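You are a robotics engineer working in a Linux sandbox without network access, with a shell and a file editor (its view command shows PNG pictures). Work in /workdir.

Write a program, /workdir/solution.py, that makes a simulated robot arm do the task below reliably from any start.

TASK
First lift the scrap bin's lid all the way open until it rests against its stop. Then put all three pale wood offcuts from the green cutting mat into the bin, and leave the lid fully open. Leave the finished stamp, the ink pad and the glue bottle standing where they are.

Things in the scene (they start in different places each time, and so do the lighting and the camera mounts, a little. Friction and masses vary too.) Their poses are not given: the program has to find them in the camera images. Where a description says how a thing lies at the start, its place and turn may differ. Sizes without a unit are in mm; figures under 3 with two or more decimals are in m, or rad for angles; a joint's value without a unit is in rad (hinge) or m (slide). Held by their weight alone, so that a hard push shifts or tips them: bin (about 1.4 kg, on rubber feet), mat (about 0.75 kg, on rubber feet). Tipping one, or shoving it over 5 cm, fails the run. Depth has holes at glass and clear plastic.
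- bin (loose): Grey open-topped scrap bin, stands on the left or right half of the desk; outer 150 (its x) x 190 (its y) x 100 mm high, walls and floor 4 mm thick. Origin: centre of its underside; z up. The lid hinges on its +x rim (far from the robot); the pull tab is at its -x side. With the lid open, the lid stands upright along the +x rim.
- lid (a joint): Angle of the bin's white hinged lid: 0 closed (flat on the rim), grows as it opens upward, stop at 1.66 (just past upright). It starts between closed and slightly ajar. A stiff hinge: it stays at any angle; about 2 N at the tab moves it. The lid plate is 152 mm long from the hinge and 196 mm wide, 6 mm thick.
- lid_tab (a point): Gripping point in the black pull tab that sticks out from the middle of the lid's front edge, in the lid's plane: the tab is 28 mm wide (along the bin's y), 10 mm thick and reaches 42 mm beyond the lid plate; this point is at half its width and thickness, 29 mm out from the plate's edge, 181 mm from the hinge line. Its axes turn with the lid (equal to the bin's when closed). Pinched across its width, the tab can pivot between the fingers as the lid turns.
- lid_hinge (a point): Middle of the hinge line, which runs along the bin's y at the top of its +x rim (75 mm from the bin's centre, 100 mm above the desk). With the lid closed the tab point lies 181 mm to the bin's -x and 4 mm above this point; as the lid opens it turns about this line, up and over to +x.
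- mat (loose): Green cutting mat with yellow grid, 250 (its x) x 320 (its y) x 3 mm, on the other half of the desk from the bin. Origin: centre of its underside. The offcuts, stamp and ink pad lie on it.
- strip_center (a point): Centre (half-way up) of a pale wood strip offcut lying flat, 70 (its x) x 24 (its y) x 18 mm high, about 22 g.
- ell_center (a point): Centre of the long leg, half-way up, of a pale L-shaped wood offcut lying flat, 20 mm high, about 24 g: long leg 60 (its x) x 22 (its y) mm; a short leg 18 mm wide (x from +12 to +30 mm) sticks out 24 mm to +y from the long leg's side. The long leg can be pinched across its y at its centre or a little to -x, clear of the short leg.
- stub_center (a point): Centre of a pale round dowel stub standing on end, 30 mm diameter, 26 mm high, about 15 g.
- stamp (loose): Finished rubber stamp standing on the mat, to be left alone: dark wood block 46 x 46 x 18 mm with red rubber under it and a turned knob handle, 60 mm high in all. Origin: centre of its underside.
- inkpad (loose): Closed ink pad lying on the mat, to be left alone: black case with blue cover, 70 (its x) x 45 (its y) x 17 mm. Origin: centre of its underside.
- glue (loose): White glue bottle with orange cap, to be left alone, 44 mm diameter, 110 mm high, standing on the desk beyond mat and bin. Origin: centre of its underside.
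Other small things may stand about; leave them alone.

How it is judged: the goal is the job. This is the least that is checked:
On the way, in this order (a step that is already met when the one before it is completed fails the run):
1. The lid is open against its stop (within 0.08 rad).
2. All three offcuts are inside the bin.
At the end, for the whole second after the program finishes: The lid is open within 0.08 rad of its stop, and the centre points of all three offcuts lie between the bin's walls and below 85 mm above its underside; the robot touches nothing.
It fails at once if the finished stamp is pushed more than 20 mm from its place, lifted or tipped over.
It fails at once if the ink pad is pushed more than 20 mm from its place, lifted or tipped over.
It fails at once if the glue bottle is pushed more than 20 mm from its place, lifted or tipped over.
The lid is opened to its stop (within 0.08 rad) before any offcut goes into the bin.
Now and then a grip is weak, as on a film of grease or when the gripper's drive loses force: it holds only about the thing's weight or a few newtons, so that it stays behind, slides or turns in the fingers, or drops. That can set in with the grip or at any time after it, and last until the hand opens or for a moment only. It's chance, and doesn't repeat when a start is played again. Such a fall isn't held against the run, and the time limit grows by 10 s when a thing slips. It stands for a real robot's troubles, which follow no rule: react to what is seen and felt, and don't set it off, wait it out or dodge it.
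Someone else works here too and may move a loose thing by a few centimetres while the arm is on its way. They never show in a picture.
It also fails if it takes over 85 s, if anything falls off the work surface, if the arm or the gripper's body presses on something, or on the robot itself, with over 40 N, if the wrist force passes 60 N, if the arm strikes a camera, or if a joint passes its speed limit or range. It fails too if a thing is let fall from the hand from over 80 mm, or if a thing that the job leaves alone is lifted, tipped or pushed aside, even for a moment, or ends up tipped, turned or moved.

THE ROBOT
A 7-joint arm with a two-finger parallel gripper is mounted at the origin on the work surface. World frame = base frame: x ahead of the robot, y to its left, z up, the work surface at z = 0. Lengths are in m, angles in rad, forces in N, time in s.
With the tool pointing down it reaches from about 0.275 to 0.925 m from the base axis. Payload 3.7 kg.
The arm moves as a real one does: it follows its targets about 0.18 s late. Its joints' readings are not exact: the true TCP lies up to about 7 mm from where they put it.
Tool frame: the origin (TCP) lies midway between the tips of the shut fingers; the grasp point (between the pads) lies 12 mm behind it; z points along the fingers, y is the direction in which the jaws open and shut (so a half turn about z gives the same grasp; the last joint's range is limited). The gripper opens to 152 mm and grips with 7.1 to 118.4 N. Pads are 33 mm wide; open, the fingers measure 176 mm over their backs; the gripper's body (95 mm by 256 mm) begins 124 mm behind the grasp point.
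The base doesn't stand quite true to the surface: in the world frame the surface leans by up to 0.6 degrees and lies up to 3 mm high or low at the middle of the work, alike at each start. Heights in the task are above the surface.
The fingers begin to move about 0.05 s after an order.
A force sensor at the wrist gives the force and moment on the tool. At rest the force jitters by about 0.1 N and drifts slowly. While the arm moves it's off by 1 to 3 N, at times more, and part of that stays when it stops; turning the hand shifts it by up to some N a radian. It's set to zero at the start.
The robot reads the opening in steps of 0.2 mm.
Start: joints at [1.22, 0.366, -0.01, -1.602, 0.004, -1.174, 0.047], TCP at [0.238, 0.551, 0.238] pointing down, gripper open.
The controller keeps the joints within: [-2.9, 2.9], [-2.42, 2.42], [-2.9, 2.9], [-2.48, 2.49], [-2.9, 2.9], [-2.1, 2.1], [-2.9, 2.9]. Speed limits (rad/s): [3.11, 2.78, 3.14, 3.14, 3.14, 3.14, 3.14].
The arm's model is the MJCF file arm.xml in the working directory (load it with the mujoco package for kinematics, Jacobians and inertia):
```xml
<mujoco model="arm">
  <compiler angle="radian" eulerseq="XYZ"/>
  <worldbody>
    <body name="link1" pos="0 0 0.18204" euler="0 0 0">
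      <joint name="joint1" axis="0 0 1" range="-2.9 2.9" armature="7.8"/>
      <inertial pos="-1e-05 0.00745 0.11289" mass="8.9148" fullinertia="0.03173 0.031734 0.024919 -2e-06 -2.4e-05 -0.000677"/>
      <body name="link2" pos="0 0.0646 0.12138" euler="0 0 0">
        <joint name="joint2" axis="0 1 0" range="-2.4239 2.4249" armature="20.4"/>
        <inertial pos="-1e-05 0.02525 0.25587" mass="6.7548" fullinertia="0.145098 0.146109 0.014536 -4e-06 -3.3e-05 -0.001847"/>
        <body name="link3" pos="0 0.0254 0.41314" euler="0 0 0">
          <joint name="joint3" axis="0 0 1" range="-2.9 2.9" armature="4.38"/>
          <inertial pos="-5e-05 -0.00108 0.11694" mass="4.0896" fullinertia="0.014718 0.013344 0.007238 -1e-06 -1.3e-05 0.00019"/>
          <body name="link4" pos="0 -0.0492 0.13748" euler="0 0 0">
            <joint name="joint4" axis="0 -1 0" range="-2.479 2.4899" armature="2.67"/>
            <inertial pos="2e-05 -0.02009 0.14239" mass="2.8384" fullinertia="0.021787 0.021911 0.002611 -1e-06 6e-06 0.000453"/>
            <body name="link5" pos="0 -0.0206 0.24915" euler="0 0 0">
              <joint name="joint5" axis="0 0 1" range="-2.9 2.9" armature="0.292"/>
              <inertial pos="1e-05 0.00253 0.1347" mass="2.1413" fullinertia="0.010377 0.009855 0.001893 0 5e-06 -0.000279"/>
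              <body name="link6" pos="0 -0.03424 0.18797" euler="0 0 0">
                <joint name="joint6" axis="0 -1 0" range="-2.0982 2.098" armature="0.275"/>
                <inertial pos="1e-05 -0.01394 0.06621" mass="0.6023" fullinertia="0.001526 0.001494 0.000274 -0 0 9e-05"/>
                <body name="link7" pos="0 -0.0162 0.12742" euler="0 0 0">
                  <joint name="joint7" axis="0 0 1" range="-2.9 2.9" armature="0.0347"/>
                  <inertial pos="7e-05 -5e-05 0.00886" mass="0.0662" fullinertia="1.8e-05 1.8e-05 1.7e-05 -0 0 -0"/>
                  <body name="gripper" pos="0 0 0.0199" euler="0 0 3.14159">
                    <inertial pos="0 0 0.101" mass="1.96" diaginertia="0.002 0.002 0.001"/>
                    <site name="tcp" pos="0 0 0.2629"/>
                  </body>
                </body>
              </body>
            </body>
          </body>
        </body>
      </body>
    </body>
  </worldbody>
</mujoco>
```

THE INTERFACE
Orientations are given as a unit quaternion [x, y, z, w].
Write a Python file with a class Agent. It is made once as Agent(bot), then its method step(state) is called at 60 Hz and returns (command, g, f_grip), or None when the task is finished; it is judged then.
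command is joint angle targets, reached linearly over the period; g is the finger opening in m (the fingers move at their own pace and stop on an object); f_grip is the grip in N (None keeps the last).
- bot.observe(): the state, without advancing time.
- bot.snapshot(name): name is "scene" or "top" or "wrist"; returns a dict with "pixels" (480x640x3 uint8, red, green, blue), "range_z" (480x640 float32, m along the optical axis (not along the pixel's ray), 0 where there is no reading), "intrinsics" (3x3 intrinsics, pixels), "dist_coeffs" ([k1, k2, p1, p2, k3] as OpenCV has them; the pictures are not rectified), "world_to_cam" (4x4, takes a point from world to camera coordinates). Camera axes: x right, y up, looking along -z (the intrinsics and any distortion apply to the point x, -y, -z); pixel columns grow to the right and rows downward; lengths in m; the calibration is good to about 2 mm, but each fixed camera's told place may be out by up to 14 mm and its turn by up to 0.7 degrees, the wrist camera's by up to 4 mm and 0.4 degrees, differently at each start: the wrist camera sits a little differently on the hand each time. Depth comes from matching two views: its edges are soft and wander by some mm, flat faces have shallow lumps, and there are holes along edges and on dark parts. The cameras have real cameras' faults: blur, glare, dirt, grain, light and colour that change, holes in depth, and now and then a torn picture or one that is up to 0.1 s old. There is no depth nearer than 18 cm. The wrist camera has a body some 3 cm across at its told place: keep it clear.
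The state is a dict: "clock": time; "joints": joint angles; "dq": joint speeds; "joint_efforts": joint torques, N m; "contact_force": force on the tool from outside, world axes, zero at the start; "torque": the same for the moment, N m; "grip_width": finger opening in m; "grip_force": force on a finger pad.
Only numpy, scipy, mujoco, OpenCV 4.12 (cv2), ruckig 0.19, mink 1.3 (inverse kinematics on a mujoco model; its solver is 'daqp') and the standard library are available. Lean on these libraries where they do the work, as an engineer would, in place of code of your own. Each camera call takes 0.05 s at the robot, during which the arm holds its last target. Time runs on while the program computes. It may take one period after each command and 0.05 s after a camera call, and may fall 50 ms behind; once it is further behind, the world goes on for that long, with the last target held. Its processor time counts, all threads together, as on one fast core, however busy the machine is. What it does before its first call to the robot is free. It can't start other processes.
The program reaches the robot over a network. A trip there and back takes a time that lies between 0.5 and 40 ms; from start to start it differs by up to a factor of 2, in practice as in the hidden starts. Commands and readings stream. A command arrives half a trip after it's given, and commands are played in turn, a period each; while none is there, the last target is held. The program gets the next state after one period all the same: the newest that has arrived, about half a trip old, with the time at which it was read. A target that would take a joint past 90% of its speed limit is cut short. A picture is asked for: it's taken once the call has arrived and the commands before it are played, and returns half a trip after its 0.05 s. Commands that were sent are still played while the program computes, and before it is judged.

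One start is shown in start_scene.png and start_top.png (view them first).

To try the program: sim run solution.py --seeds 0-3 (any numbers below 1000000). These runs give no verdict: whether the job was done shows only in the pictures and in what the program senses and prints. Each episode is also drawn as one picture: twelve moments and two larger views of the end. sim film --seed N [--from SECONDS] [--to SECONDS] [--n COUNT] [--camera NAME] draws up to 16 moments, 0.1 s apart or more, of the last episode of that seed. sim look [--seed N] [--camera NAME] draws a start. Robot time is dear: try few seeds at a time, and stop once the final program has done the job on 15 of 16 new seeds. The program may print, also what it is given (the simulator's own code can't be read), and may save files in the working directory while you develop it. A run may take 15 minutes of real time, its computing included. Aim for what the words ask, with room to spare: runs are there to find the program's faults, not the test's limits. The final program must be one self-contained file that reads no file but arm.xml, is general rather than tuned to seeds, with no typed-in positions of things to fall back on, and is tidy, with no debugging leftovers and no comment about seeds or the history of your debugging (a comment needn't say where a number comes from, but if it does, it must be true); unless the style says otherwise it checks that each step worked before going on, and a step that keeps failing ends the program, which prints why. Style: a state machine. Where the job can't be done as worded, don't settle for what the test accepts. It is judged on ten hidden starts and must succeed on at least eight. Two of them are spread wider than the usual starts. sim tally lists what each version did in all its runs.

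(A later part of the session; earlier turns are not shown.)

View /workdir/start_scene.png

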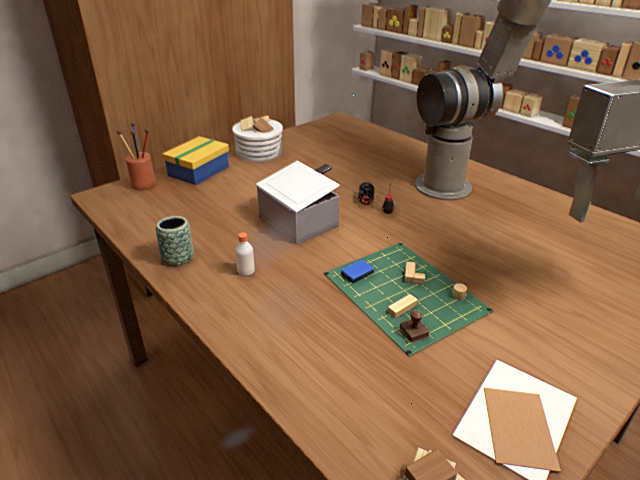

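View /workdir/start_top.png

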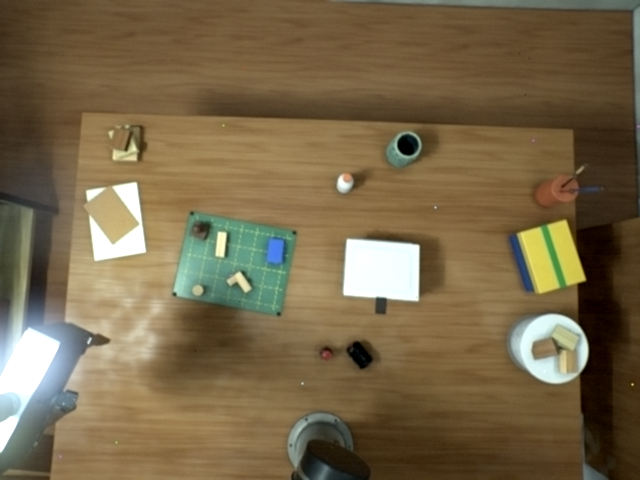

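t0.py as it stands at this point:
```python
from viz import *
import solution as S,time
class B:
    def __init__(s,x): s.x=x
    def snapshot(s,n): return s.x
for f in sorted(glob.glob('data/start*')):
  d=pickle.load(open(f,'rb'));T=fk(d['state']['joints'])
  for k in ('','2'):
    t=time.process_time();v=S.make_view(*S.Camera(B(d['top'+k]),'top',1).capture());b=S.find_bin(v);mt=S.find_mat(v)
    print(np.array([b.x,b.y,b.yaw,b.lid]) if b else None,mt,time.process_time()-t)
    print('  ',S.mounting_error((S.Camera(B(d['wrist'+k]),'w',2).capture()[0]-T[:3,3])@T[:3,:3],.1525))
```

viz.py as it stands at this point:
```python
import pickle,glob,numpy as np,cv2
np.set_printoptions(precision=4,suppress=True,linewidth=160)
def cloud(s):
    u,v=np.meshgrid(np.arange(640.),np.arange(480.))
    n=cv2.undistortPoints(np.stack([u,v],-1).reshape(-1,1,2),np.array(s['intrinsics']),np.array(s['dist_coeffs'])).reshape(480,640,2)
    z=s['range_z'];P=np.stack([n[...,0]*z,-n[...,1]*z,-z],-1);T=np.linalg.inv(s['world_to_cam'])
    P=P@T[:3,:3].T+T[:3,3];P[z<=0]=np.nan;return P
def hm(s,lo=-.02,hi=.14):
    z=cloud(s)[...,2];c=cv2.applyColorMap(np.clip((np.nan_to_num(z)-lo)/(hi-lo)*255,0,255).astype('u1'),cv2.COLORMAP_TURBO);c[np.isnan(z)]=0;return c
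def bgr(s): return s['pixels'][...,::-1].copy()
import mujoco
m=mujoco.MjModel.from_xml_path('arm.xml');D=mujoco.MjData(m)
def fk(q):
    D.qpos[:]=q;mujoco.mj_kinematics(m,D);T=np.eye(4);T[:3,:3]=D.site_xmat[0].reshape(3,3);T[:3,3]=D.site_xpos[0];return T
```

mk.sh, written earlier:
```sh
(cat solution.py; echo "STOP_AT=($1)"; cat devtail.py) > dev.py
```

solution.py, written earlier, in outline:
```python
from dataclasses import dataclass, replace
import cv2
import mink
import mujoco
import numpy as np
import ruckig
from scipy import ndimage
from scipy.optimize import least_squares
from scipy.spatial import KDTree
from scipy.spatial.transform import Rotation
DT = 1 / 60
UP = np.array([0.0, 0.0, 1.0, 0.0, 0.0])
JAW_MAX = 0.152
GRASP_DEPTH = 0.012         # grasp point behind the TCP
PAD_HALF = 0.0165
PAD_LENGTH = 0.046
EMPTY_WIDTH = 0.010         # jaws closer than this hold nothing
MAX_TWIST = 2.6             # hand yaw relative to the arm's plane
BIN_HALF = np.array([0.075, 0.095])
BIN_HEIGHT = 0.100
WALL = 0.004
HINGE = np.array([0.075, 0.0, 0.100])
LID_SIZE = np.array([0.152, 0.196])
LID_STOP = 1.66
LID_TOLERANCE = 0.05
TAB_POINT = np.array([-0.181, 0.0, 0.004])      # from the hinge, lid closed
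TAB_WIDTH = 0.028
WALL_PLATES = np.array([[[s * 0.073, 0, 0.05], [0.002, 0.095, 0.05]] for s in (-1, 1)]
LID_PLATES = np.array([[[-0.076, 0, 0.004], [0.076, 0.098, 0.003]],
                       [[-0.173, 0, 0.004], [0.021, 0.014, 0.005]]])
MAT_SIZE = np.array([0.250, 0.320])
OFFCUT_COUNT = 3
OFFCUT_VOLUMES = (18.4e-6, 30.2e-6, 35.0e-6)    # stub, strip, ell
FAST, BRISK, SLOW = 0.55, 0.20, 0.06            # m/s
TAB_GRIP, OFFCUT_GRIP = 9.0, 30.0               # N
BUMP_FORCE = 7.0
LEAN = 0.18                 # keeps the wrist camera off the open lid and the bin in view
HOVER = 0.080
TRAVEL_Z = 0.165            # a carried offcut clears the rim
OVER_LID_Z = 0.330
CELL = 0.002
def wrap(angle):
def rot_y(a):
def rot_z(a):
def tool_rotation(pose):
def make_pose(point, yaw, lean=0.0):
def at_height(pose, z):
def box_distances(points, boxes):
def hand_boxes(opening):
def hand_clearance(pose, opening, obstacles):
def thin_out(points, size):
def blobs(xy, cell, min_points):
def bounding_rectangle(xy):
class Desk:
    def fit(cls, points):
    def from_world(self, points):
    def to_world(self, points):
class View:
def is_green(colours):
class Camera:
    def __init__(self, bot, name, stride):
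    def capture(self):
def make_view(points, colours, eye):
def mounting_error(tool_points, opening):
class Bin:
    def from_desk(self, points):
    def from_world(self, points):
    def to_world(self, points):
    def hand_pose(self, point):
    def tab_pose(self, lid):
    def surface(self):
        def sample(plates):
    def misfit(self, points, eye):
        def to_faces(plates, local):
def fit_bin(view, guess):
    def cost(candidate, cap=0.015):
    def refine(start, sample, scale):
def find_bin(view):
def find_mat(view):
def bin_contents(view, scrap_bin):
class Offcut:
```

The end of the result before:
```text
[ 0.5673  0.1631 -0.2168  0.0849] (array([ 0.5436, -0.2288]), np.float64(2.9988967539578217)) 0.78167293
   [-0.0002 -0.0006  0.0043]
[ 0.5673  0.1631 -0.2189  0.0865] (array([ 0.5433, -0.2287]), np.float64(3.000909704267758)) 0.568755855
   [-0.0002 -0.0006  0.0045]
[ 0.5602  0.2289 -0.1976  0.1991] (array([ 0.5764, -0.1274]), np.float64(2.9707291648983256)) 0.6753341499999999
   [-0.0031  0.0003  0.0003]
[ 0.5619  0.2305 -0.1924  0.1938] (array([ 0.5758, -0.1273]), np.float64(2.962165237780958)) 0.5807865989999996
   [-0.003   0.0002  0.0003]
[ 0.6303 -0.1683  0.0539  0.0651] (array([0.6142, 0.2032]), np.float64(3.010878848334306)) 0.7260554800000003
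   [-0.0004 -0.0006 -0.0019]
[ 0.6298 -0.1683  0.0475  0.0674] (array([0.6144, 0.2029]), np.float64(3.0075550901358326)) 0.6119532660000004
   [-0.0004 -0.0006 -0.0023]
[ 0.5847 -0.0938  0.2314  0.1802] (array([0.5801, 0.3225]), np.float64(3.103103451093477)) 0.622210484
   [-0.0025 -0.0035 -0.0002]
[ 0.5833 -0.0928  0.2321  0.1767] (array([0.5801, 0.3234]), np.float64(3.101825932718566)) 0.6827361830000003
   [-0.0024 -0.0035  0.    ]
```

```bash
cd /workdir; env | grep -i thread; OPENBLAS_NUM_THREADS=1 python t0.py | head -4; sh mk.sh ""; time sim run dev.py --seeds 1
```

```text
[ 0.5673  0.1631 -0.2168  0.0849] (array([ 0.5436, -0.2288]), np.float64(2.9988967539578217)) 0.33744069100000007
   [-0.0002 -0.0006  0.0043]
[ 0.5673  0.1631 -0.2189  0.0865] (array([ 0.5433, -0.2287]), np.float64(3.000909704267758)) 0.27095760999999996
   [-0.0002 -0.0006  0.0045]
seed 1: ran (57.92 s, 0.57 s of it while the program computed)
  peaks (forces smoothed over 0.04 s; joint_speed as a share of its limit): {'wrist_N': 7.55, 'joint_speed': 0.67}
  printed:
    data/run_88955107.pkl
    [  0.0 s] the top camera does not show the bin and the mat
    [  0.5 s] the top camera does not show the bin and the mat
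    [  3.9 s] lid at 0.19 rad
    [ 14.6 s] lid at 1.66 rad
    [ 17.1 s] 3 offcut(s) in sight
    [ 19.1 s] the offcut needs another approach
    [ 31.0 s] 1 in the bin (14 cm3), lid at 1.66 rad
    [ 43.4 s] 2 in the bin (45 cm3), lid at 1.66 rad
    [ 56.3 s] 3 in the bin (94 cm3), lid at 1.66 rad
    [ 56.3 s] done: the lid is open and the offcuts are in the bin
    survey@0.0 survey@0.0 survey@0.5 check_lid@0.6 grip_tab@3.9 swing_lid@7.0 leave_lid@11.9 check_lid@12.8 search@14.6 aim@17.1 pick@21.4 carry@24.6 release@26.8 check_bin@30.0 aim@31.0 pick@33.5 carry@36.7 release@38.9 check_bin@42.1 aim@43.4 pick@46.2 carry@49.4 release@52.0 check_bin@55.0
    mount [-2.5 -3.5  0.1]
seed 1 drawn, picture: /workdir/pics/film_5_1.png
1 run

real	1m56.845s
user	0m0.051s
sys	0m0.008s
```

View /workdir/pics/film_5_1.png

```bash
cd /workdir; cat > ana.py <<'E'
from viz import *
import solution as S,sys,time
class B:
    def __init__(s,x): s.x=x
    def snapshot(s,n): return s.x
def proj(s,P):
    C=P@s['world_to_cam'][:3,:3].T+s['world_to_cam'][:3,3];C=C*[1,-1,-1];C=C[C[:,2]>.05]
    if not len(C): return []
    C=C[(abs(C[:,:2]/C[:,2:])<1).all(1)]
    if not len(C): return []
    return cv2.projectPoints(C,np.zeros(3),np.zeros(3),np.array(s['intrinsics']),np.array(s['dist_coeffs']))[0].reshape(-1,2)
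def view(r):
    ag=S.Agent.__new__(S.Agent);st=dict(r['state']);st['dq']=np.zeros(7);ag.arm=S.Arm(st);ag.arm.opening=r['opening'];ag.mounting=r['mounting'];ag.wrist_camera=S.Camera(B(r['shot']),'wrist',2);ag.setbacks={}
    g=ag.look()
    try:
        while 1: next(g)
    except StopIteration as e: return e.value
def sheet(f,sel=None):
    d=pickle.load(open(f,'rb'));T=[]
    for i,r in enumerate(d['shots']):
        if sel and i not in sel: continue
        s=r['shot'];im=bgr(s)
        if r['st']=='survey':
            if not sel: continue
        else:
            v=view(r);b=S.Bin(v.desk,*r['bin']);sh=fk(r['state']['joints'])[:3,:3]@r['mounting']
            if r['st'] in('aim','search','pick'):
                for o in S.find_offcuts(v,b):
                    print(i,r['st'],'offcut',o.centre,S.bounding_rectangle(o.outline)[1],'h %.4f floor %.4f'%(o.height,o.floor))
                    for p in proj(s,np.c_[o.outline,np.full(len(o.outline),o.floor+o.height)]+sh): cv2.circle(im,tuple(int(round(x)) for x in p),0,(0,0,255))
            else:
                t=time.process_time();n=S.fit_bin(v,b)
                if n:
                    print(i,r['st'],np.array([n.x,n.y,n.yaw,n.lid]),'vol %.1f'%(S.bin_contents(v,n)[1]*1e6),'t %.2f'%(time.process_time()-t),v.desk.origin[2],v.desk.rotation[:2,2])
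                    for p in proj(s,n.surface()+sh): cv2.circle(im,tuple(int(round(x)) for x in p),0,(0,0,255))
                else: print(i,r['st'],'NO FIT')
        cv2.putText(im,f"{i} {r['st']} {r['state']['clock']:.1f}",(5,20),0,.7,(0,255,255),2);T.append(im[:370])
    while len(T)%3: T.append(T[0]*0)
    cv2.imwrite('m.png',np.vstack([np.hstack(T[i:i+3]) for i in range(0,len(T),3)]))
def log(f,t0,t1,n=6):
    d=pickle.load(open(f,'rb'))
    for st,s,p,o,l in d['log'][::n]:
        if t0<=s['clock']<=t1: print(f"{s['clock']:.2f} {st:10s}",np.round(p,3),'err',np.round((fk(s['joints'])[:3,3]-p[:3])*1000,1),'F',np.round(s['contact_force'],1),'w %.4f g %.1f lid %.3f'%(s['grip_width'],s['grip_force'],l or 0))
if __name__=='__main__':
    f=f'data/run_{sys.argv[1]}.pkl'
    if len(sys.argv)>2 and sys.argv[2]=='log': log(f,float(sys.argv[3]),float(sys.argv[4]),*map(int,sys.argv[5:]))
    else: sheet(f,[int(x) for x in sys.argv[2:]])
E
export OPENBLAS_NUM_THREADS=1; python ana.py 88955107; python ana.py 88955107 log 4.8 13;python ana.py 88955107 log 21 31 10
```

View /workdir/m.png

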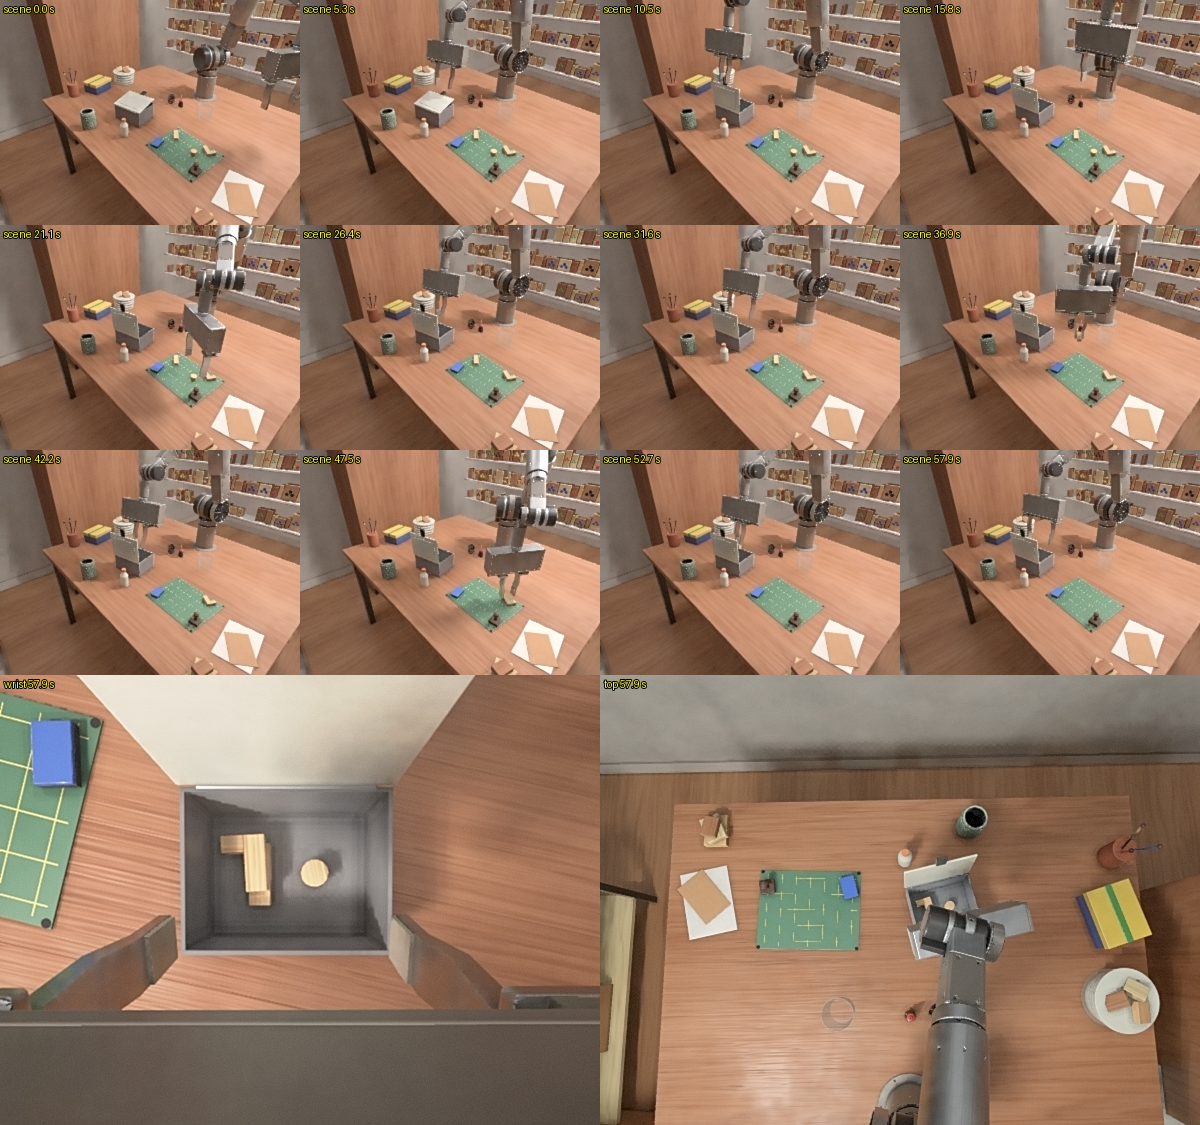

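```text
6 check_lid [ 0.5886 -0.1075  0.2311  0.1878] vol 0.0 t 0.09 0.005134655380640682 [ 0.016 -0.001]
7 grip_tab [ 0.5868 -0.1083  0.2253  0.1897] vol 0.0 t 0.08 0.005529739725143753 [ 0.0158 -0.0009]
8 check_lid [ 0.5785 -0.1094  0.2261  1.6568] vol 0.0 t 0.07 0.005506853813385724 [ 0.0159 -0.0015]
9 search offcut [0.5094 0.3953] [0.044  0.0605] h 0.0200 floor -0.0010
9 search offcut [0.5319 0.1987] [0.0242 0.0658] h 0.0184 floor -0.0012
9 search offcut [0.5748 0.3544] [0.0234 0.0294] h 0.0262 floor -0.0024
10 aim offcut [0.5115 0.3899] [0.0366 0.0602] h 0.0202 floor -0.0002
10 aim offcut [0.5329 0.1979] [0.0231 0.0715] h 0.0182 floor -0.0004
10 aim offcut [0.5757 0.3524] [0.0274 0.0287] h 0.0262 floor -0.0012
11 aim offcut [0.5114 0.3903] [0.0341 0.0588] h 0.0202 floor -0.0001
11 aim offcut [0.5327 0.1978] [0.024 0.072] h 0.0182 floor -0.0003
11 aim offcut [0.5758 0.3531] [0.0271 0.0291] h 0.0262 floor -0.0012
12 carry [ 0.578  -0.1097  0.2256  1.6567] vol 0.0 t 0.07 0.006379352522341388 [ 0.0159 -0.0019]
13 check_bin [ 0.5778 -0.1095  0.2256  1.657 ] vol 14.5 t 0.06 0.00700678282660877 [ 0.0165 -0.0025]
14 aim offcut [0.5078 0.3951] [0.048  0.0619] h 0.0203 floor 0.0001
14 aim offcut [0.5312 0.1984] [0.0234 0.0709] h 0.0182 floor 0.0002
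15 carry [ 0.578  -0.1097  0.2262  1.6562] vol 17.0 t 0.08 0.006174998753126243 [ 0.0158 -0.0017]
16 check_bin [ 0.5778 -0.1096  0.2256  1.6568] vol 44.5 t 0.07 0.006915736796578995 [ 0.0167 -0.0018]
17 aim offcut [0.509  0.3955] [0.0454 0.06  ] h 0.0204 floor -0.0005
18 carry [ 0.578  -0.1097  0.2261  1.6571] vol 32.9 t 0.06 0.005994544515270773 [ 0.0157 -0.0013]
19 check_bin [ 0.5778 -0.1096  0.2256  1.6566] vol 94.0 t 0.07 0.006938639752325492 [ 0.0167 -0.0019]
4.89 grip_tab   [ 0.493 -0.131  0.178  0.231  0.18 ] err [ 0.5 -0.9  2.8] F [-0.1  0.1  0.1] w 0.0899 g 0.0 lid 0.188
4.99 grip_tab   [ 0.493 -0.131  0.178  0.231  0.18 ] err [ 0.5 -0.6  1.9] F [-0.5 -0.3  0.3] w 0.0899 g 0.0 lid 0.188
5.09 grip_tab   [ 0.493 -0.131  0.178  0.231  0.18 ] err [ 0.3 -0.3  1.1] F [-0.5  0.   0.2] w 0.0899 g 0.0 lid 0.188
5.19 grip_tab   [ 0.493 -0.131  0.178  0.231  0.18 ] err [ 0.2 -0.2  0.6] F [-0.4  0.   0.5] w 0.0899 g 0.0 lid 0.190
5.37 grip_tab   [ 0.493 -0.131  0.174  0.23   0.18 ] err [ 0.4 -0.   4.3] F [-0.3  0.2  0.2] w 0.0874 g 0.0 lid 0.190
5.47 grip_tab   [ 0.492 -0.131  0.162  0.227  0.18 ] err [ 1.6 -0.  16. ] F [-0.5  0.1  1.1] w 0.0690 g 0.0 lid 0.190
5.57 grip_tab   [ 0.492 -0.131  0.154  0.225  0.18 ] err [ 2.2 -0.2 18.2] F [1.5 0.5 1.8] w 0.0593 g 0.0 lid 0.190
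5.67 grip_tab   [ 0.492 -0.131  0.154  0.225  0.18 ] err [0.7 0.  9.1] F [-0.2 -0.5 -0.9] w 0.0582 g 0.0 lid 0.190
5.77 grip_tab   [ 0.492 -0.131  0.149  0.225  0.18 ] err [-0.7  0.3  7.1] F [-0.7  0.3 -1. ] w 0.0580 g 0.0 lid 0.190
5.87 grip_tab   [ 0.492 -0.131  0.143  0.225  0.18 ] err [-0.2  0.1 10. ] F [-0.1 -0.1  0.3] w 0.0580 g 0.0 lid 0.190
5.97 grip_tab   [ 0.492 -0.131  0.137  0.225  0.18 ] err [ 0.3 -0.1 12.1] F [-1.4 -0.1  0. ] w 0.0580 g 0.0 lid 0.190
6.07 grip_tab   [ 0.492 -0.131  0.131  0.225  0.18 ] err [ 0.2 -0.1 12.5] F [ 0.1 -0.5  1. ] w 0.0580 g 0.0 lid 0.190
6.17 grip_tab   [ 0.492 -0.131  0.125  0.225  0.18 ] err [ 0.1 -0.  12.1] F [-0.3 -0.1 -0.1] w 0.0580 g 0.0 lid 0.190
6.27 grip_tab   [ 0.492 -0.131  0.124  0.225  0.18 ] err [-0.  0.  7.] F [-0.6  0.2  0.4] w 0.0580 g 0.0 lid 0.190
6.37 grip_tab   [ 0.492 -0.131  0.124  0.225  0.18 ] err [-0.4  0.1  2.2] F [-0.9  0.2 -1.3] w 0.0580 g 0.0 lid 0.190
6.47 grip_tab   [ 0.492 -0.131  0.124  0.225  0.18 ] err [-0.3  0.1  0.4] F [-0.5  0.2 -0.5] w 0.0580 g 0.0 lid 0.190
6.57 grip_tab   [ 0.492 -0.131  0.124  0.225  0.18 ] err [-0.   0.1  0.1] F [-0.3  0.2 -0.1] w 0.0580 g 0.0 lid 0.190
6.67 grip_tab   [ 0.492 -0.131  0.124  0.225  0.18 ] err [ 0.1  0.2 -0. ] F [-0.4  0.   0.2] w 0.0580 g 0.0 lid 0.190
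6.77 grip_tab   [ 0.492 -0.131  0.124  0.225  0.18 ] err [ 0.1  0.3 -0.1] F [-0.3 -0.  -0. ] w 0.0504 g 0.0 lid 0.190
6.87 grip_tab   [ 0.492 -0.131  0.124  0.225  0.18 ] err [ 0.1  0.4 -0.2] F [-0.2  0.2 -0.2] w 0.0299 g 0.0 lid 0.190
6.97 grip_tab   [ 0.492 -0.131  0.124  0.225  0.18 ] err [-0.   0.5 -0.3] F [-1.  -1.2  0.9] w 0.0281 g 9.0 lid 0.190
7.07 swing_lid  [ 0.492 -0.131  0.124  0.225  0.18 ] err [-0.1  0.5 -0.4] F [-0.8 -1.2  0.4] w 0.0281 g 9.0 lid 0.191
7.17 swing_lid  [ 0.492 -0.131  0.126  0.225  0.18 ] err [-0.4  0.4 -1.9] F [-0.6 -0.4  0.3] w 0.0281 g 9.0 lid 0.199
7.27 swing_lid  [ 0.493 -0.13   0.129  0.225  0.18 ] err [-1.2  0.3 -5.1] F [-2.2 -1.1  1.2] w 0.0281 g 9.0 lid 0.217
7.37 swing_lid  [ 0.494 -0.13   0.134  0.225  0.18 ] err [ -2.5  -0.  -10.1] F [-1.9 -1.2  0.8] w 0.0281 g 9.0 lid 0.246
7.47 swing_lid  [ 0.496 -0.13   0.14   0.225  0.18 ] err [ -5.8   0.1 -16.5] F [ 4.  -0.9 -3.3] w 0.0281 g 9.0 lid 0.284
7.57 swing_lid  [ 0.499 -0.129  0.149  0.225  0.18 ] err [ -9.2  -0.3 -20.2] F [ 1.7  2.1 -4.7] w 0.0281 g 9.0 lid 0.332
7.67 swing_lid  [ 0.503 -0.128  0.158  0.225  0.18 ] err [-10.9  -1.9 -21.3] F [-1.3  1.5 -3.7] w 0.0281 g 9.0 lid 0.387
7.77 swing_lid  [ 0.507 -0.127  0.167  0.225  0.18 ] err [-11.6  -2.5 -20.8] F [-5.1  0.9 -0.7] w 0.0281 g 9.0 lid 0.442
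7.87 swing_lid  [ 0.512 -0.126  0.175  0.225  0.18 ] err [-11.4  -2.3 -19.9] F [-7.  -0.8 -0.6] w 0.0281 g 9.0 lid 0.497
7.97 swing_lid  [ 0.517 -0.125  0.184  0.225  0.18 ] err [-11.4  -2.2 -19.2] F [-5.1 -2.3  0.2] w 0.0281 g 9.0 lid 0.552
8.07 swing_lid  [ 0.522 -0.124  0.192  0.225  0.18 ] err [-11.6  -2.2 -18.4] F [-5.7 -1.9 -0.6] w 0.0281 g 9.0 lid 0.607
8.17 swing_lid  [ 0.528 -0.123  0.2    0.225  0.18 ] err [-11.9  -2.4 -17.5] F [-1.8 -2.2 -2. ] w 0.0278 g 9.0 lid 0.662
8.27 swing_lid  [ 0.534 -0.121  0.208  0.225  0.18 ] err [-12.4  -2.5 -16.4] F [-1.5 -0.6 -2.8] w 0.0278 g 9.0 lid 0.717
8.37 swing_lid  [ 0.541 -0.12   0.215  0.225  0.18 ] err [-12.9  -2.7 -15.2] F [-0.1 -0.1 -3.5] w 0.0278 g 9.0 lid 0.772
8.47 swing_lid  [ 0.549 -0.118  0.221  0.225  0.18 ] err [-13.3  -2.8 -13.2] F [ 3.2  0.4 -7.1] w 0.0278 g 9.0 lid 0.827
8.57 swing_lid  [ 0.556 -0.116  0.227  0.225  0.18 ] err [-14.3  -2.9 -10.4] F [ 2.5  0.9 -7.5] w 0.0278 g 9.0 lid 0.882
8.67 swing_lid  [ 0.565 -0.114  0.233  0.225  0.18 ] err [-15.3  -3.2  -7.9] F [ 1.1  1.2 -6.4] w 0.0278 g 9.0 lid 0.937
8.77 swing_lid  [ 0.573 -0.113  0.238  0.225  0.18 ] err [-17.   -3.6  -8.1] F [-3.5  0.3  0.6] w 0.0278 g 9.0 lid 0.992
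8.87 swing_lid  [ 0.581 -0.111  0.243  0.225  0.18 ] err [-18.4  -4.1  -9.2] F [-7.1  0.1  4. ] w 0.0278 g 9.0 lid 1.047
8.97 swing_lid  [ 0.59  -0.109  0.248  0.225  0.18 ] err [-18.8  -4.2  -9.1] F [-6.5  0.3  4.1] w 0.0278 g 9.0 lid 1.102
9.07 swing_lid  [ 0.598 -0.107  0.252  0.225  0.18 ] err [-19.   -4.3  -8. ] F [-3.4  1.3  0.4] w 0.0278 g 9.0 lid 1.157
9.17 swing_lid  [ 0.608 -0.105  0.255  0.225  0.18 ] err [-19.   -4.3  -6.9] F [-3.2  1.5 -0.2] w 0.0278 g 9.0 lid 1.212
9.27 swing_lid  [ 0.617 -0.102  0.258  0.225  0.18 ] err [-19.3  -4.5  -6.1] F [-4.1  2.2  1.7] w 0.0278 g 9.0 lid 1.267
9.37 swing_lid  [ 0.626 -0.1    0.261  0.225  0.18 ] err [-19.5  -4.7  -5.3] F [-4.4  1.4  3.3] w 0.0278 g 9.0 lid 1.322
9.47 swing_lid  [ 0.636 -0.098  0.263  0.225  0.18 ] err [-19.4  -4.8  -4.5] F [-4.3  2.9  2.5] w 0.0278 g 9.0 lid 1.376
9.57 swing_lid  [ 0.644 -0.096  0.264  0.225  0.18 ] err [-18.1  -4.7  -3.3] F [-3.3  2.8  2.6] w 0.0278 g 9.0 lid 1.423
9.67 swing_lid  [ 0.65  -0.095  0.264  0.225  0.18 ] err [-15.4  -4.1  -2.3] F [-2.3  1.2  1.6] w 0.0278 g 9.0 lid 1.459
9.77 swing_lid  [ 0.655 -0.093  0.265  0.225  0.18 ] err [-11.9  -3.2  -1.4] F [-2.1 -0.2  1.9] w 0.0278 g 9.0 lid 1.486
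9.87 swing_lid  [ 0.658 -0.093  0.265  0.225  0.18 ] err [-8.1 -2.2 -0.9] F [-0.8 -2.8  0.2] w 0.0278 g 9.0 lid 1.503
9.97 swing_lid  [ 0.659 -0.093  0.265  0.225  0.18 ] err [-4.8 -1.5 -0.6] F [-1.8 -2.3 -1. ] w 0.0278 g 9.0 lid 1.509
10.07 swing_lid  [ 0.659 -0.092  0.265  0.225  0.18 ] err [-2.2 -1.  -0.4] F [-1.  -1.8 -1.1] w 0.0278 g 9.0 lid 1.510
10.17 swing_lid  [ 0.66  -0.092  0.265  0.225  0.18 ] err [-1.5 -0.8 -0.4] F [-1.6 -1.5 -1.9] w 0.0278 g 9.0 lid 1.513
10.27 swing_lid  [ 0.661 -0.092  0.265  0.225  0.18 ] err [-3.  -1.2 -0.3] F [-1.6 -1.3 -4.4] w 0.0278 g 9.0 lid 1.523
10.37 swing_lid  [ 0.663 -0.091  0.265  0.225  0.18 ] err [-4.5 -1.5  0. ] F [-1.8 -1.2 -5.9] w 0.0278 g 9.0 lid 1.535
10.47 swing_lid  [ 0.666 -0.091  0.264  0.225  0.18 ] err [-4.8 -1.6  0.4] F [-1.8 -0.8 -5. ] w 0.0278 g 9.0 lid 1.547
10.57 swing_lid  [ 0.668 -0.091  0.264  0.225  0.18 ] err [-4.4 -1.6  0.6] F [-2.1 -0.2 -3.6] w 0.0278 g 9.0 lid 1.559
10.67 swing_lid  [ 0.67  -0.09   0.264  0.225  0.18 ] err [-4.1 -1.5  0.7] F [-2.3 -0.3 -1.2] w 0.0278 g 9.0 lid 1.571
10.77 swing_lid  [ 0.672 -0.09   0.264  0.225  0.18 ] err [-4.  -1.5  0.7] F [-2.3 -0.3 -0.3] w 0.0278 g 9.0 lid 1.583
10.87 swing_lid  [ 0.674 -0.089  0.264  0.225  0.18 ] err [-3.9 -1.5  0.8] F [-2.4 -0.5  1.1] w 0.0278 g 9.0 lid 1.595
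10.97 swing_lid  [ 0.676 -0.089  0.264  0.225  0.18 ] err [-3.9 -1.5  0.8] F [-1.8 -0.9  2.4] w 0.0278 g 9.0 lid 1.607
11.07 swing_lid  [ 0.678 -0.088  0.264  0.225  0.18 ] err [-3.9 -1.5  0.8] F [-2.1 -1.3  3. ] w 0.0278 g 9.0 lid 1.619
11.17 swing_lid  [ 0.68  -0.088  0.263  0.225  0.18 ] err [-3.9 -1.4  0.8] F [-1.3 -2.4  3.2] w 0.0278 g 9.0 lid 1.631
11.27 swing_lid  [ 0.683 -0.087  0.263  0.225  0.18 ] err [-3.9 -1.4  0.7] F [-1.1 -3.   3.5] w 0.0278 g 9.0 lid 1.643
11.37 swing_lid  [ 0.685 -0.087  0.263  0.225  0.18 ] err [-4.  -1.3  0.6] F [-0.6 -3.6  3.9] w 0.0278 g 9.0 lid 1.655
11.47 swing_lid  [ 0.687 -0.086  0.263  0.225  0.18 ] err [-4.1 -1.   0.6] F [-0.3 -4.7  3.1] w 0.0278 g 9.0 lid 1.660
11.57 swing_lid  [ 0.689 -0.086  0.263  0.225  0.18 ] err [-3.9 -0.7  0.5] F [-0.7 -5.3  2.9] w 0.0278 g 9.0 lid 1.660
11.67 swing_lid  [ 0.689 -0.086  0.263  0.225  0.18 ] err [-2.6 -0.1  0.2] F [-2.6 -5.3  4.5] w 0.0278 g 9.0 lid 1.660
11.77 swing_lid  [ 0.689 -0.086  0.263  0.225  0.18 ] err [-1.2  0.3 -0.1] F [-1.8 -5.   5. ] w 0.0278 g 9.0 lid 1.660
11.87 swing_lid  [ 0.689 -0.086  0.263  0.225  0.18 ] err [-0.4  0.6 -0.2] F [-2.3 -4.9  4.7] w 0.0278 g 9.0 lid 1.660
11.97 leave_lid  [ 0.689 -0.086  0.263  0.225  0.18 ] err [-0.2  0.8 -0.2] F [-1.9 -5.2  4. ] w 0.0278 g 9.0 lid 1.660
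12.07 leave_lid  [ 0.689 -0.086  0.263  0.225  0.18 ] err [-0.1  1.1 -0.3] F [-0.1 -0.7  0.3] w 0.0357 g 0.0 lid 1.660
12.17 leave_lid  [ 0.689 -0.086  0.263  0.225  0.18 ] err [-0.1  1.7 -0.5] F [-0.4  0.  -0.2] w 0.0534 g 0.0 lid 1.660
12.27 leave_lid  [ 0.689 -0.086  0.264  0.225  0.18 ] err [-0.1  1.7 -1.3] F [-0.4 -0.1 -0.2] w 0.0575 g 0.0 lid 1.660
12.37 leave_lid  [ 0.689 -0.086  0.274  0.225  0.18 ] err [ -0.1   1.5 -11.8] F [-0.5 -0.1 -0.3] w 0.0580 g 0.0 lid 1.660
12.47 leave_lid  [ 0.689 -0.086  0.294  0.225  0.18 ] err [ -0.4   1.1 -29.5] F [-0.8  0.  -0.6] w 0.0580 g 0.0 lid 1.660
12.57 leave_lid  [ 0.689 -0.086  0.314  0.225  0.18 ] err [ -0.7   1.3 -42.6] F [ 0.   0.3 -1.7] w 0.0580 g 0.0 lid 1.660
12.67 leave_lid  [ 0.689 -0.086  0.328  0.225  0.18 ] err [ -0.3   1.5 -41.5] F [ 0.3 -0.3  0.7] w 0.0580 g 0.0 lid 1.660
12.77 leave_lid  [ 0.689 -0.086  0.33   0.225  0.18 ] err [  0.4   1.  -25.1] F [-1.5 -1.7  2.3] w 0.0580 g 0.0 lid 1.660
12.87 check_lid  [ 0.687 -0.087  0.329  0.225  0.18 ] err [  3.7   1.3 -10.8] F [ 0.5 -0.1  1.1] w 0.0589 g 0.0 lid 1.660
12.97 check_lid  [ 0.671 -0.091  0.324  0.225  0.18 ] err [19.   4.9  0.3] F [0.4 0.2 1.4] w 0.0754 g 0.0 lid 1.660
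21.01 aim        [ 0.576  0.352  0.084 -0.481  0.   ] err [ 3.6 -1.4 17.3] F [-0.1  1.3 -1.3] w 0.1520 g 0.0 lid 1.657
21.18 aim        [ 0.576  0.352  0.084 -0.481  0.   ] err [ 2.1 -0.9  4.7] F [-0.5  0.2 -1.4] w 0.1520 g 0.0 lid 1.657
21.34 aim        [ 0.576  0.352  0.084 -0.481  0.   ] err [1.3 0.  2.5] F [-0.5  0.4 -0.1] w 0.1520 g 0.0 lid 1.657
21.57 pick       [ 0.576  0.353  0.084 -0.472  0.   ] err [0.3 0.  0.8] F [-0.7  0.2  0. ] w 0.1495 g 0.0 lid 1.657
21.74 pick       [ 0.576  0.353  0.084 -0.462  0.   ] err [ 0.1 -0.3  0.3] F [-0.7  0.   0.2] w 0.1164 g 0.0 lid 1.657
21.91 pick       [ 0.576  0.353  0.084 -0.462  0.   ] err [ 0.  -0.4  0.2] F [-0.7  0.1  0. ] w 0.0789 g 0.0 lid 1.657
22.07 pick       [ 0.576  0.353  0.083 -0.462  0.   ] err [ 0.  -0.4  0.5] F [-0.5  0.3  0.2] w 0.0575 g 0.0 lid 1.657
22.24 pick       [ 0.576  0.353  0.063 -0.462  0.   ] err [ 0.4 -0.1 20.5] F [-0.4  0.3  1.1] w 0.0566 g 0.0 lid 1.657
22.41 pick       [ 0.576  0.353  0.036 -0.462  0.   ] err [ 1.3  0.5 32.7] F [-0.5 -0.2  0.9] w 0.0564 g 0.0 lid 1.657
22.57 pick       [ 0.576  0.353  0.033 -0.462  0.   ] err [-0.8 -0.9  8.3] F [ 0.3  1.1 -1.4] w 0.0564 g 0.0 lid 1.657
22.74 pick       [ 0.576  0.353  0.023 -0.462  0.   ] err [-0.4 -0.6  9.1] F [-0.4 -0.3  0.1] w 0.0564 g 0.0 lid 1.657
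22.91 pick       [ 0.576  0.353  0.013 -0.462  0.   ] err [ 0.8  0.2 13. ] F [0.1 0.5 0.5] w 0.0564 g 0.0 lid 1.657
23.07 pick       [ 0.576  0.353  0.004 -0.462  0.   ] err [-0.   0.5 11.9] F [-0.8  1.1 -0.1] w 0.0564 g 0.0 lid 1.657
23.24 pick       [ 0.576  0.353  0.004 -0.462  0.   ] err [-0.8  0.8  2.8] F [-0.4  0.1 -0.4] w 0.0564 g 0.0 lid 1.657
23.41 pick       [ 0.576  0.353  0.004 -0.462  0.   ] err [-0.8  0.8  0.1] F [-0.7  0.1  0.1] w 0.0564 g 0.0 lid 1.657
23.57 pick       [ 0.576  0.353  0.004 -0.462  0.   ] err [-0.5  1.   0.1] F [-0.4  0.2  0.1] w 0.0538 g 0.0 lid 1.657
23.74 pick       [ 0.576  0.353  0.004 -0.462  0.   ] err [-0.4  1.   0.1] F [-0.6  0.2  0.3] w 0.0294 g 30.0 lid 1.657
23.91 pick       [ 0.576  0.353  0.006 -0.462  0.   ] err [-0.1  0.3 -2.5] F [-0.5  0.1 -0. ] w 0.0294 g 30.0 lid 1.657
24.07 pick       [ 0.576  0.353  0.042 -0.462  0.   ] err [ -0.1   0.2 -37.8] F [ 0.9  1.2 -0.4] w 0.0294 g 30.0 lid 1.657
24.24 pick       [ 0.576  0.353  0.1   -0.462  0.   ] err [ -8.2  -5.2 -77.2] F [-0.9 -1.  -2.9] w 0.0294 g 30.0 lid 1.657
24.41 pick       [ 0.576  0.353  0.151 -0.462  0.   ] err [ -5.6  -3.5 -75.3] F [ 0.   0.6 -0.9] w 0.0294 g 30.0 lid 1.657
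24.57 pick       [ 0.576  0.353  0.165 -0.462  0.   ] err [ -3.8  -2.2 -36.4] F [-1.  -0.3  1.4] w 0.0294 g 30.0 lid 1.657
24.74 carry      [ 0.575  0.344  0.165 -0.449  0.003] err [ -2.2   7.  -11. ] F [0.1 0.8 0.4] w 0.0294 g 30.0 lid 1.657
24.91 carry      [ 0.57   0.295  0.165 -0.378  0.022] err [ 2.9 54.  -3.3] F [1.5 3.6 0.6] w 0.0294 g 30.0 lid 1.657
25.07 carry      [ 0.562  0.209  0.165 -0.253  0.055] err [  6.3 105.9  -1.9] F [0.3 3.4 1. ] w 0.0294 g 30.0 lid 1.657
25.24 carry      [ 0.554  0.117  0.165 -0.12   0.089] err [ 10.1 121.7  -0.6] F [-0.9 -0.4  1.3] w 0.0294 g 30.0 lid 1.657
25.41 carry      [0.546 0.026 0.165 0.013 0.124] err [ 12.6 122.9   1.1] F [0.5 0.5 0.8] w 0.0294 g 30.0 lid 1.657
25.57 carry      [ 0.538 -0.061  0.165  0.139  0.157] err [ 14.2 115.5   2. ] F [-1.4  1.   0.5] w 0.0294 g 30.0 lid 1.657
25.74 carry      [ 0.533 -0.111  0.165  0.212  0.176] err [ 9.8 73.7  2.3] F [-0.5 -4.5 -2.1] w 0.0294 g 30.0 lid 1.657
25.91 carry      [ 0.532 -0.121  0.165  0.226  0.18 ] err [ 3.2 21.7  1.7] F [ 0.2 -2.7 -0.4] w 0.0294 g 30.0 lid 1.657
26.07 carry      [ 0.532 -0.121  0.163  0.226  0.18 ] err [0.3 0.1 3.5] F [ 0.3 -1.8  0.3] w 0.0294 g 30.0 lid 1.657
26.24 carry      [ 0.532 -0.121  0.162  0.226  0.18 ] err [0.4 0.  1.9] F [ 0.2  0.  -0.6] w 0.0294 g 30.0 lid 1.657
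26.41 carry      [ 0.532 -0.121  0.162  0.226  0.18 ] err [0.2 1.1 0.2] F [-0.5 -0.1 -0.5] w 0.0294 g 30.0 lid 1.657
26.57 carry      [ 0.532 -0.121  0.162  0.226  0.18 ] err [ 0.1  0.9 -0.2] F [-0.4 -0.1 -0.7] w 0.0294 g 30.0 lid 1.657
26.74 carry      [ 0.532 -0.121  0.162  0.226  0.18 ] err [0.2 0.6 0.3] F [-0.3 -0.2 -0.1] w 0.0294 g 30.0 lid 1.657
26.98 release    [ 0.539 -0.123  0.162  0.226  0.18 ] err [-6.1  2.5  0.1] F [-0.4 -0.  -0.1] w 0.0294 g 30.0 lid 1.657
27.14 release    [ 0.572 -0.133  0.162  0.226  0.18 ] err [-36.5  12.1   0.9] F [-4.2  0.8 -0.7] w 0.0294 g 30.0 lid 1.657
27.31 release    [ 0.585 -0.137  0.162  0.226  0.18 ] err [-21.2   7.9   3.5] F [ 0.4 -0.7  1.1] w 0.0294 g 30.0 lid 1.657
27.48 release    [ 0.585 -0.137  0.153  0.226  0.18 ] err [-4.3  2.1  9.2] F [ 0.2 -0.4 -0.7] w 0.0294 g 30.0 lid 1.657
27.64 release    [ 0.585 -0.137  0.121  0.226  0.18 ] err [-1.1  0.9 35.7] F [-1.5  0.4 -0. ] w 0.0294 g 30.0 lid 1.657
27.81 release    [ 0.585 -0.137  0.088  0.226  0.18 ] err [ 4.8 -1.8 45.6] F [-2.1 -1.   0.9] w 0.0294 g 30.0 lid 1.657
27.98 release    [ 0.585 -0.137  0.055  0.226  0.18 ] err [ 4.1 -2.4 45.2] F [-0.5 -0.6 -0.2] w 0.0294 g 30.0 lid 1.657
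28.14 release    [ 0.585 -0.137  0.044  0.226  0.18 ] err [ 4.  -2.4 23.7] F [ 0.7  0.8 -0.4] w 0.0294 g 30.0 lid 1.657
28.31 release    [ 0.585 -0.137  0.038  0.226  0.18 ] err [ 2.  -1.1 10.9] F [-0.5  0.  -1.3] w 0.0294 g 30.0 lid 1.657
28.48 release    [ 0.585 -0.137  0.028  0.226  0.18 ] err [ 2.  -0.5 14. ] F [ 0.3 -0.3  0.9] w 0.0294 g 30.0 lid 1.657
28.64 release    [ 0.585 -0.137  0.019  0.226  0.18 ] err [ 1.   0.3 12. ] F [-0.5 -1.4 -0. ] w 0.0294 g 30.0 lid 1.657
28.81 release    [ 0.585 -0.137  0.019  0.226  0.18 ] err [-0.1  0.3  2.4] F [ 0.2  0.3 -0.7] w 0.0294 g 30.0 lid 1.657
28.98 release    [ 0.585 -0.137  0.019  0.226  0.18 ] err [-0.1  0.1  0.2] F [-0.2  0.3 -0.1] w 0.0294 g 30.0 lid 1.657
29.14 release    [ 0.585 -0.137  0.019  0.226  0.18 ] err [0.1 0.  0. ] F [-0.2  0.3 -0.2] w 0.0294 g 30.0 lid 1.657
29.31 release    [ 0.585 -0.137  0.019  0.226  0.18 ] err [ 0.   0.  -0.4] F [-0.3  0.2  0.1] w 0.0444 g 0.0 lid 1.657
29.48 release    [ 0.585 -0.137  0.042  0.226  0.18 ] err [ -0.   0. -23.] F [-0.4  0.4 -0.1] w 0.0453 g 0.0 lid 1.657
29.64 release    [ 0.585 -0.137  0.097  0.226  0.18 ] err [ -8.3   2.6 -69.6] F [-1.1  0.5 -4.3] w 0.0455 g 0.0 lid 1.657
29.81 release    [ 0.585 -0.137  0.149  0.226  0.18 ] err [ -6.    3.4 -75.3] F [-0.8  0.3 -1.5] w 0.0455 g 0.0 lid 1.657
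29.98 release    [ 0.585 -0.137  0.165  0.226  0.18 ] err [ -3.3   0.4 -37.5] F [0.3 0.8 1.8] w 0.0455 g 0.0 lid 1.657
30.14 check_bin  [ 0.578 -0.135  0.165  0.226  0.18 ] err [  3.2  -3.4 -11.1] F [-0.3  0.2  1.5] w 0.0504 g 0.0 lid 1.657
30.31 check_bin  [ 0.545 -0.125  0.165  0.226  0.18 ] err [ 34.6 -13.8  -3.5] F [ 4.5 -1.8  1.6] w 0.0846 g 0.0 lid 1.657
30.48 check_bin  [ 0.532 -0.121  0.165  0.226  0.18 ] err [21.8 -8.1 -0.5] F [0.  0.1 0.6] w 0.1224 g 0.0 lid 1.657
30.64 check_bin  [ 0.532 -0.121  0.163  0.226  0.18 ] err [ 4.6 -2.1  3.2] F [-1.4  0.6  1. ] w 0.1502 g 0.0 lid 1.657
30.81 check_bin  [ 0.532 -0.121  0.163  0.226  0.18 ] err [ 1.3 -0.6  1.9] F [-0.6 -0.5  0.4] w 0.1520 g 0.0 lid 1.657
30.98 check_bin  [ 0.532 -0.121  0.163  0.226  0.18 ] err [ 0.4 -0.3  0.7] F [-0.1 -0.1 -0.2] w 0.1520 g 0.0 lid 1.657
```

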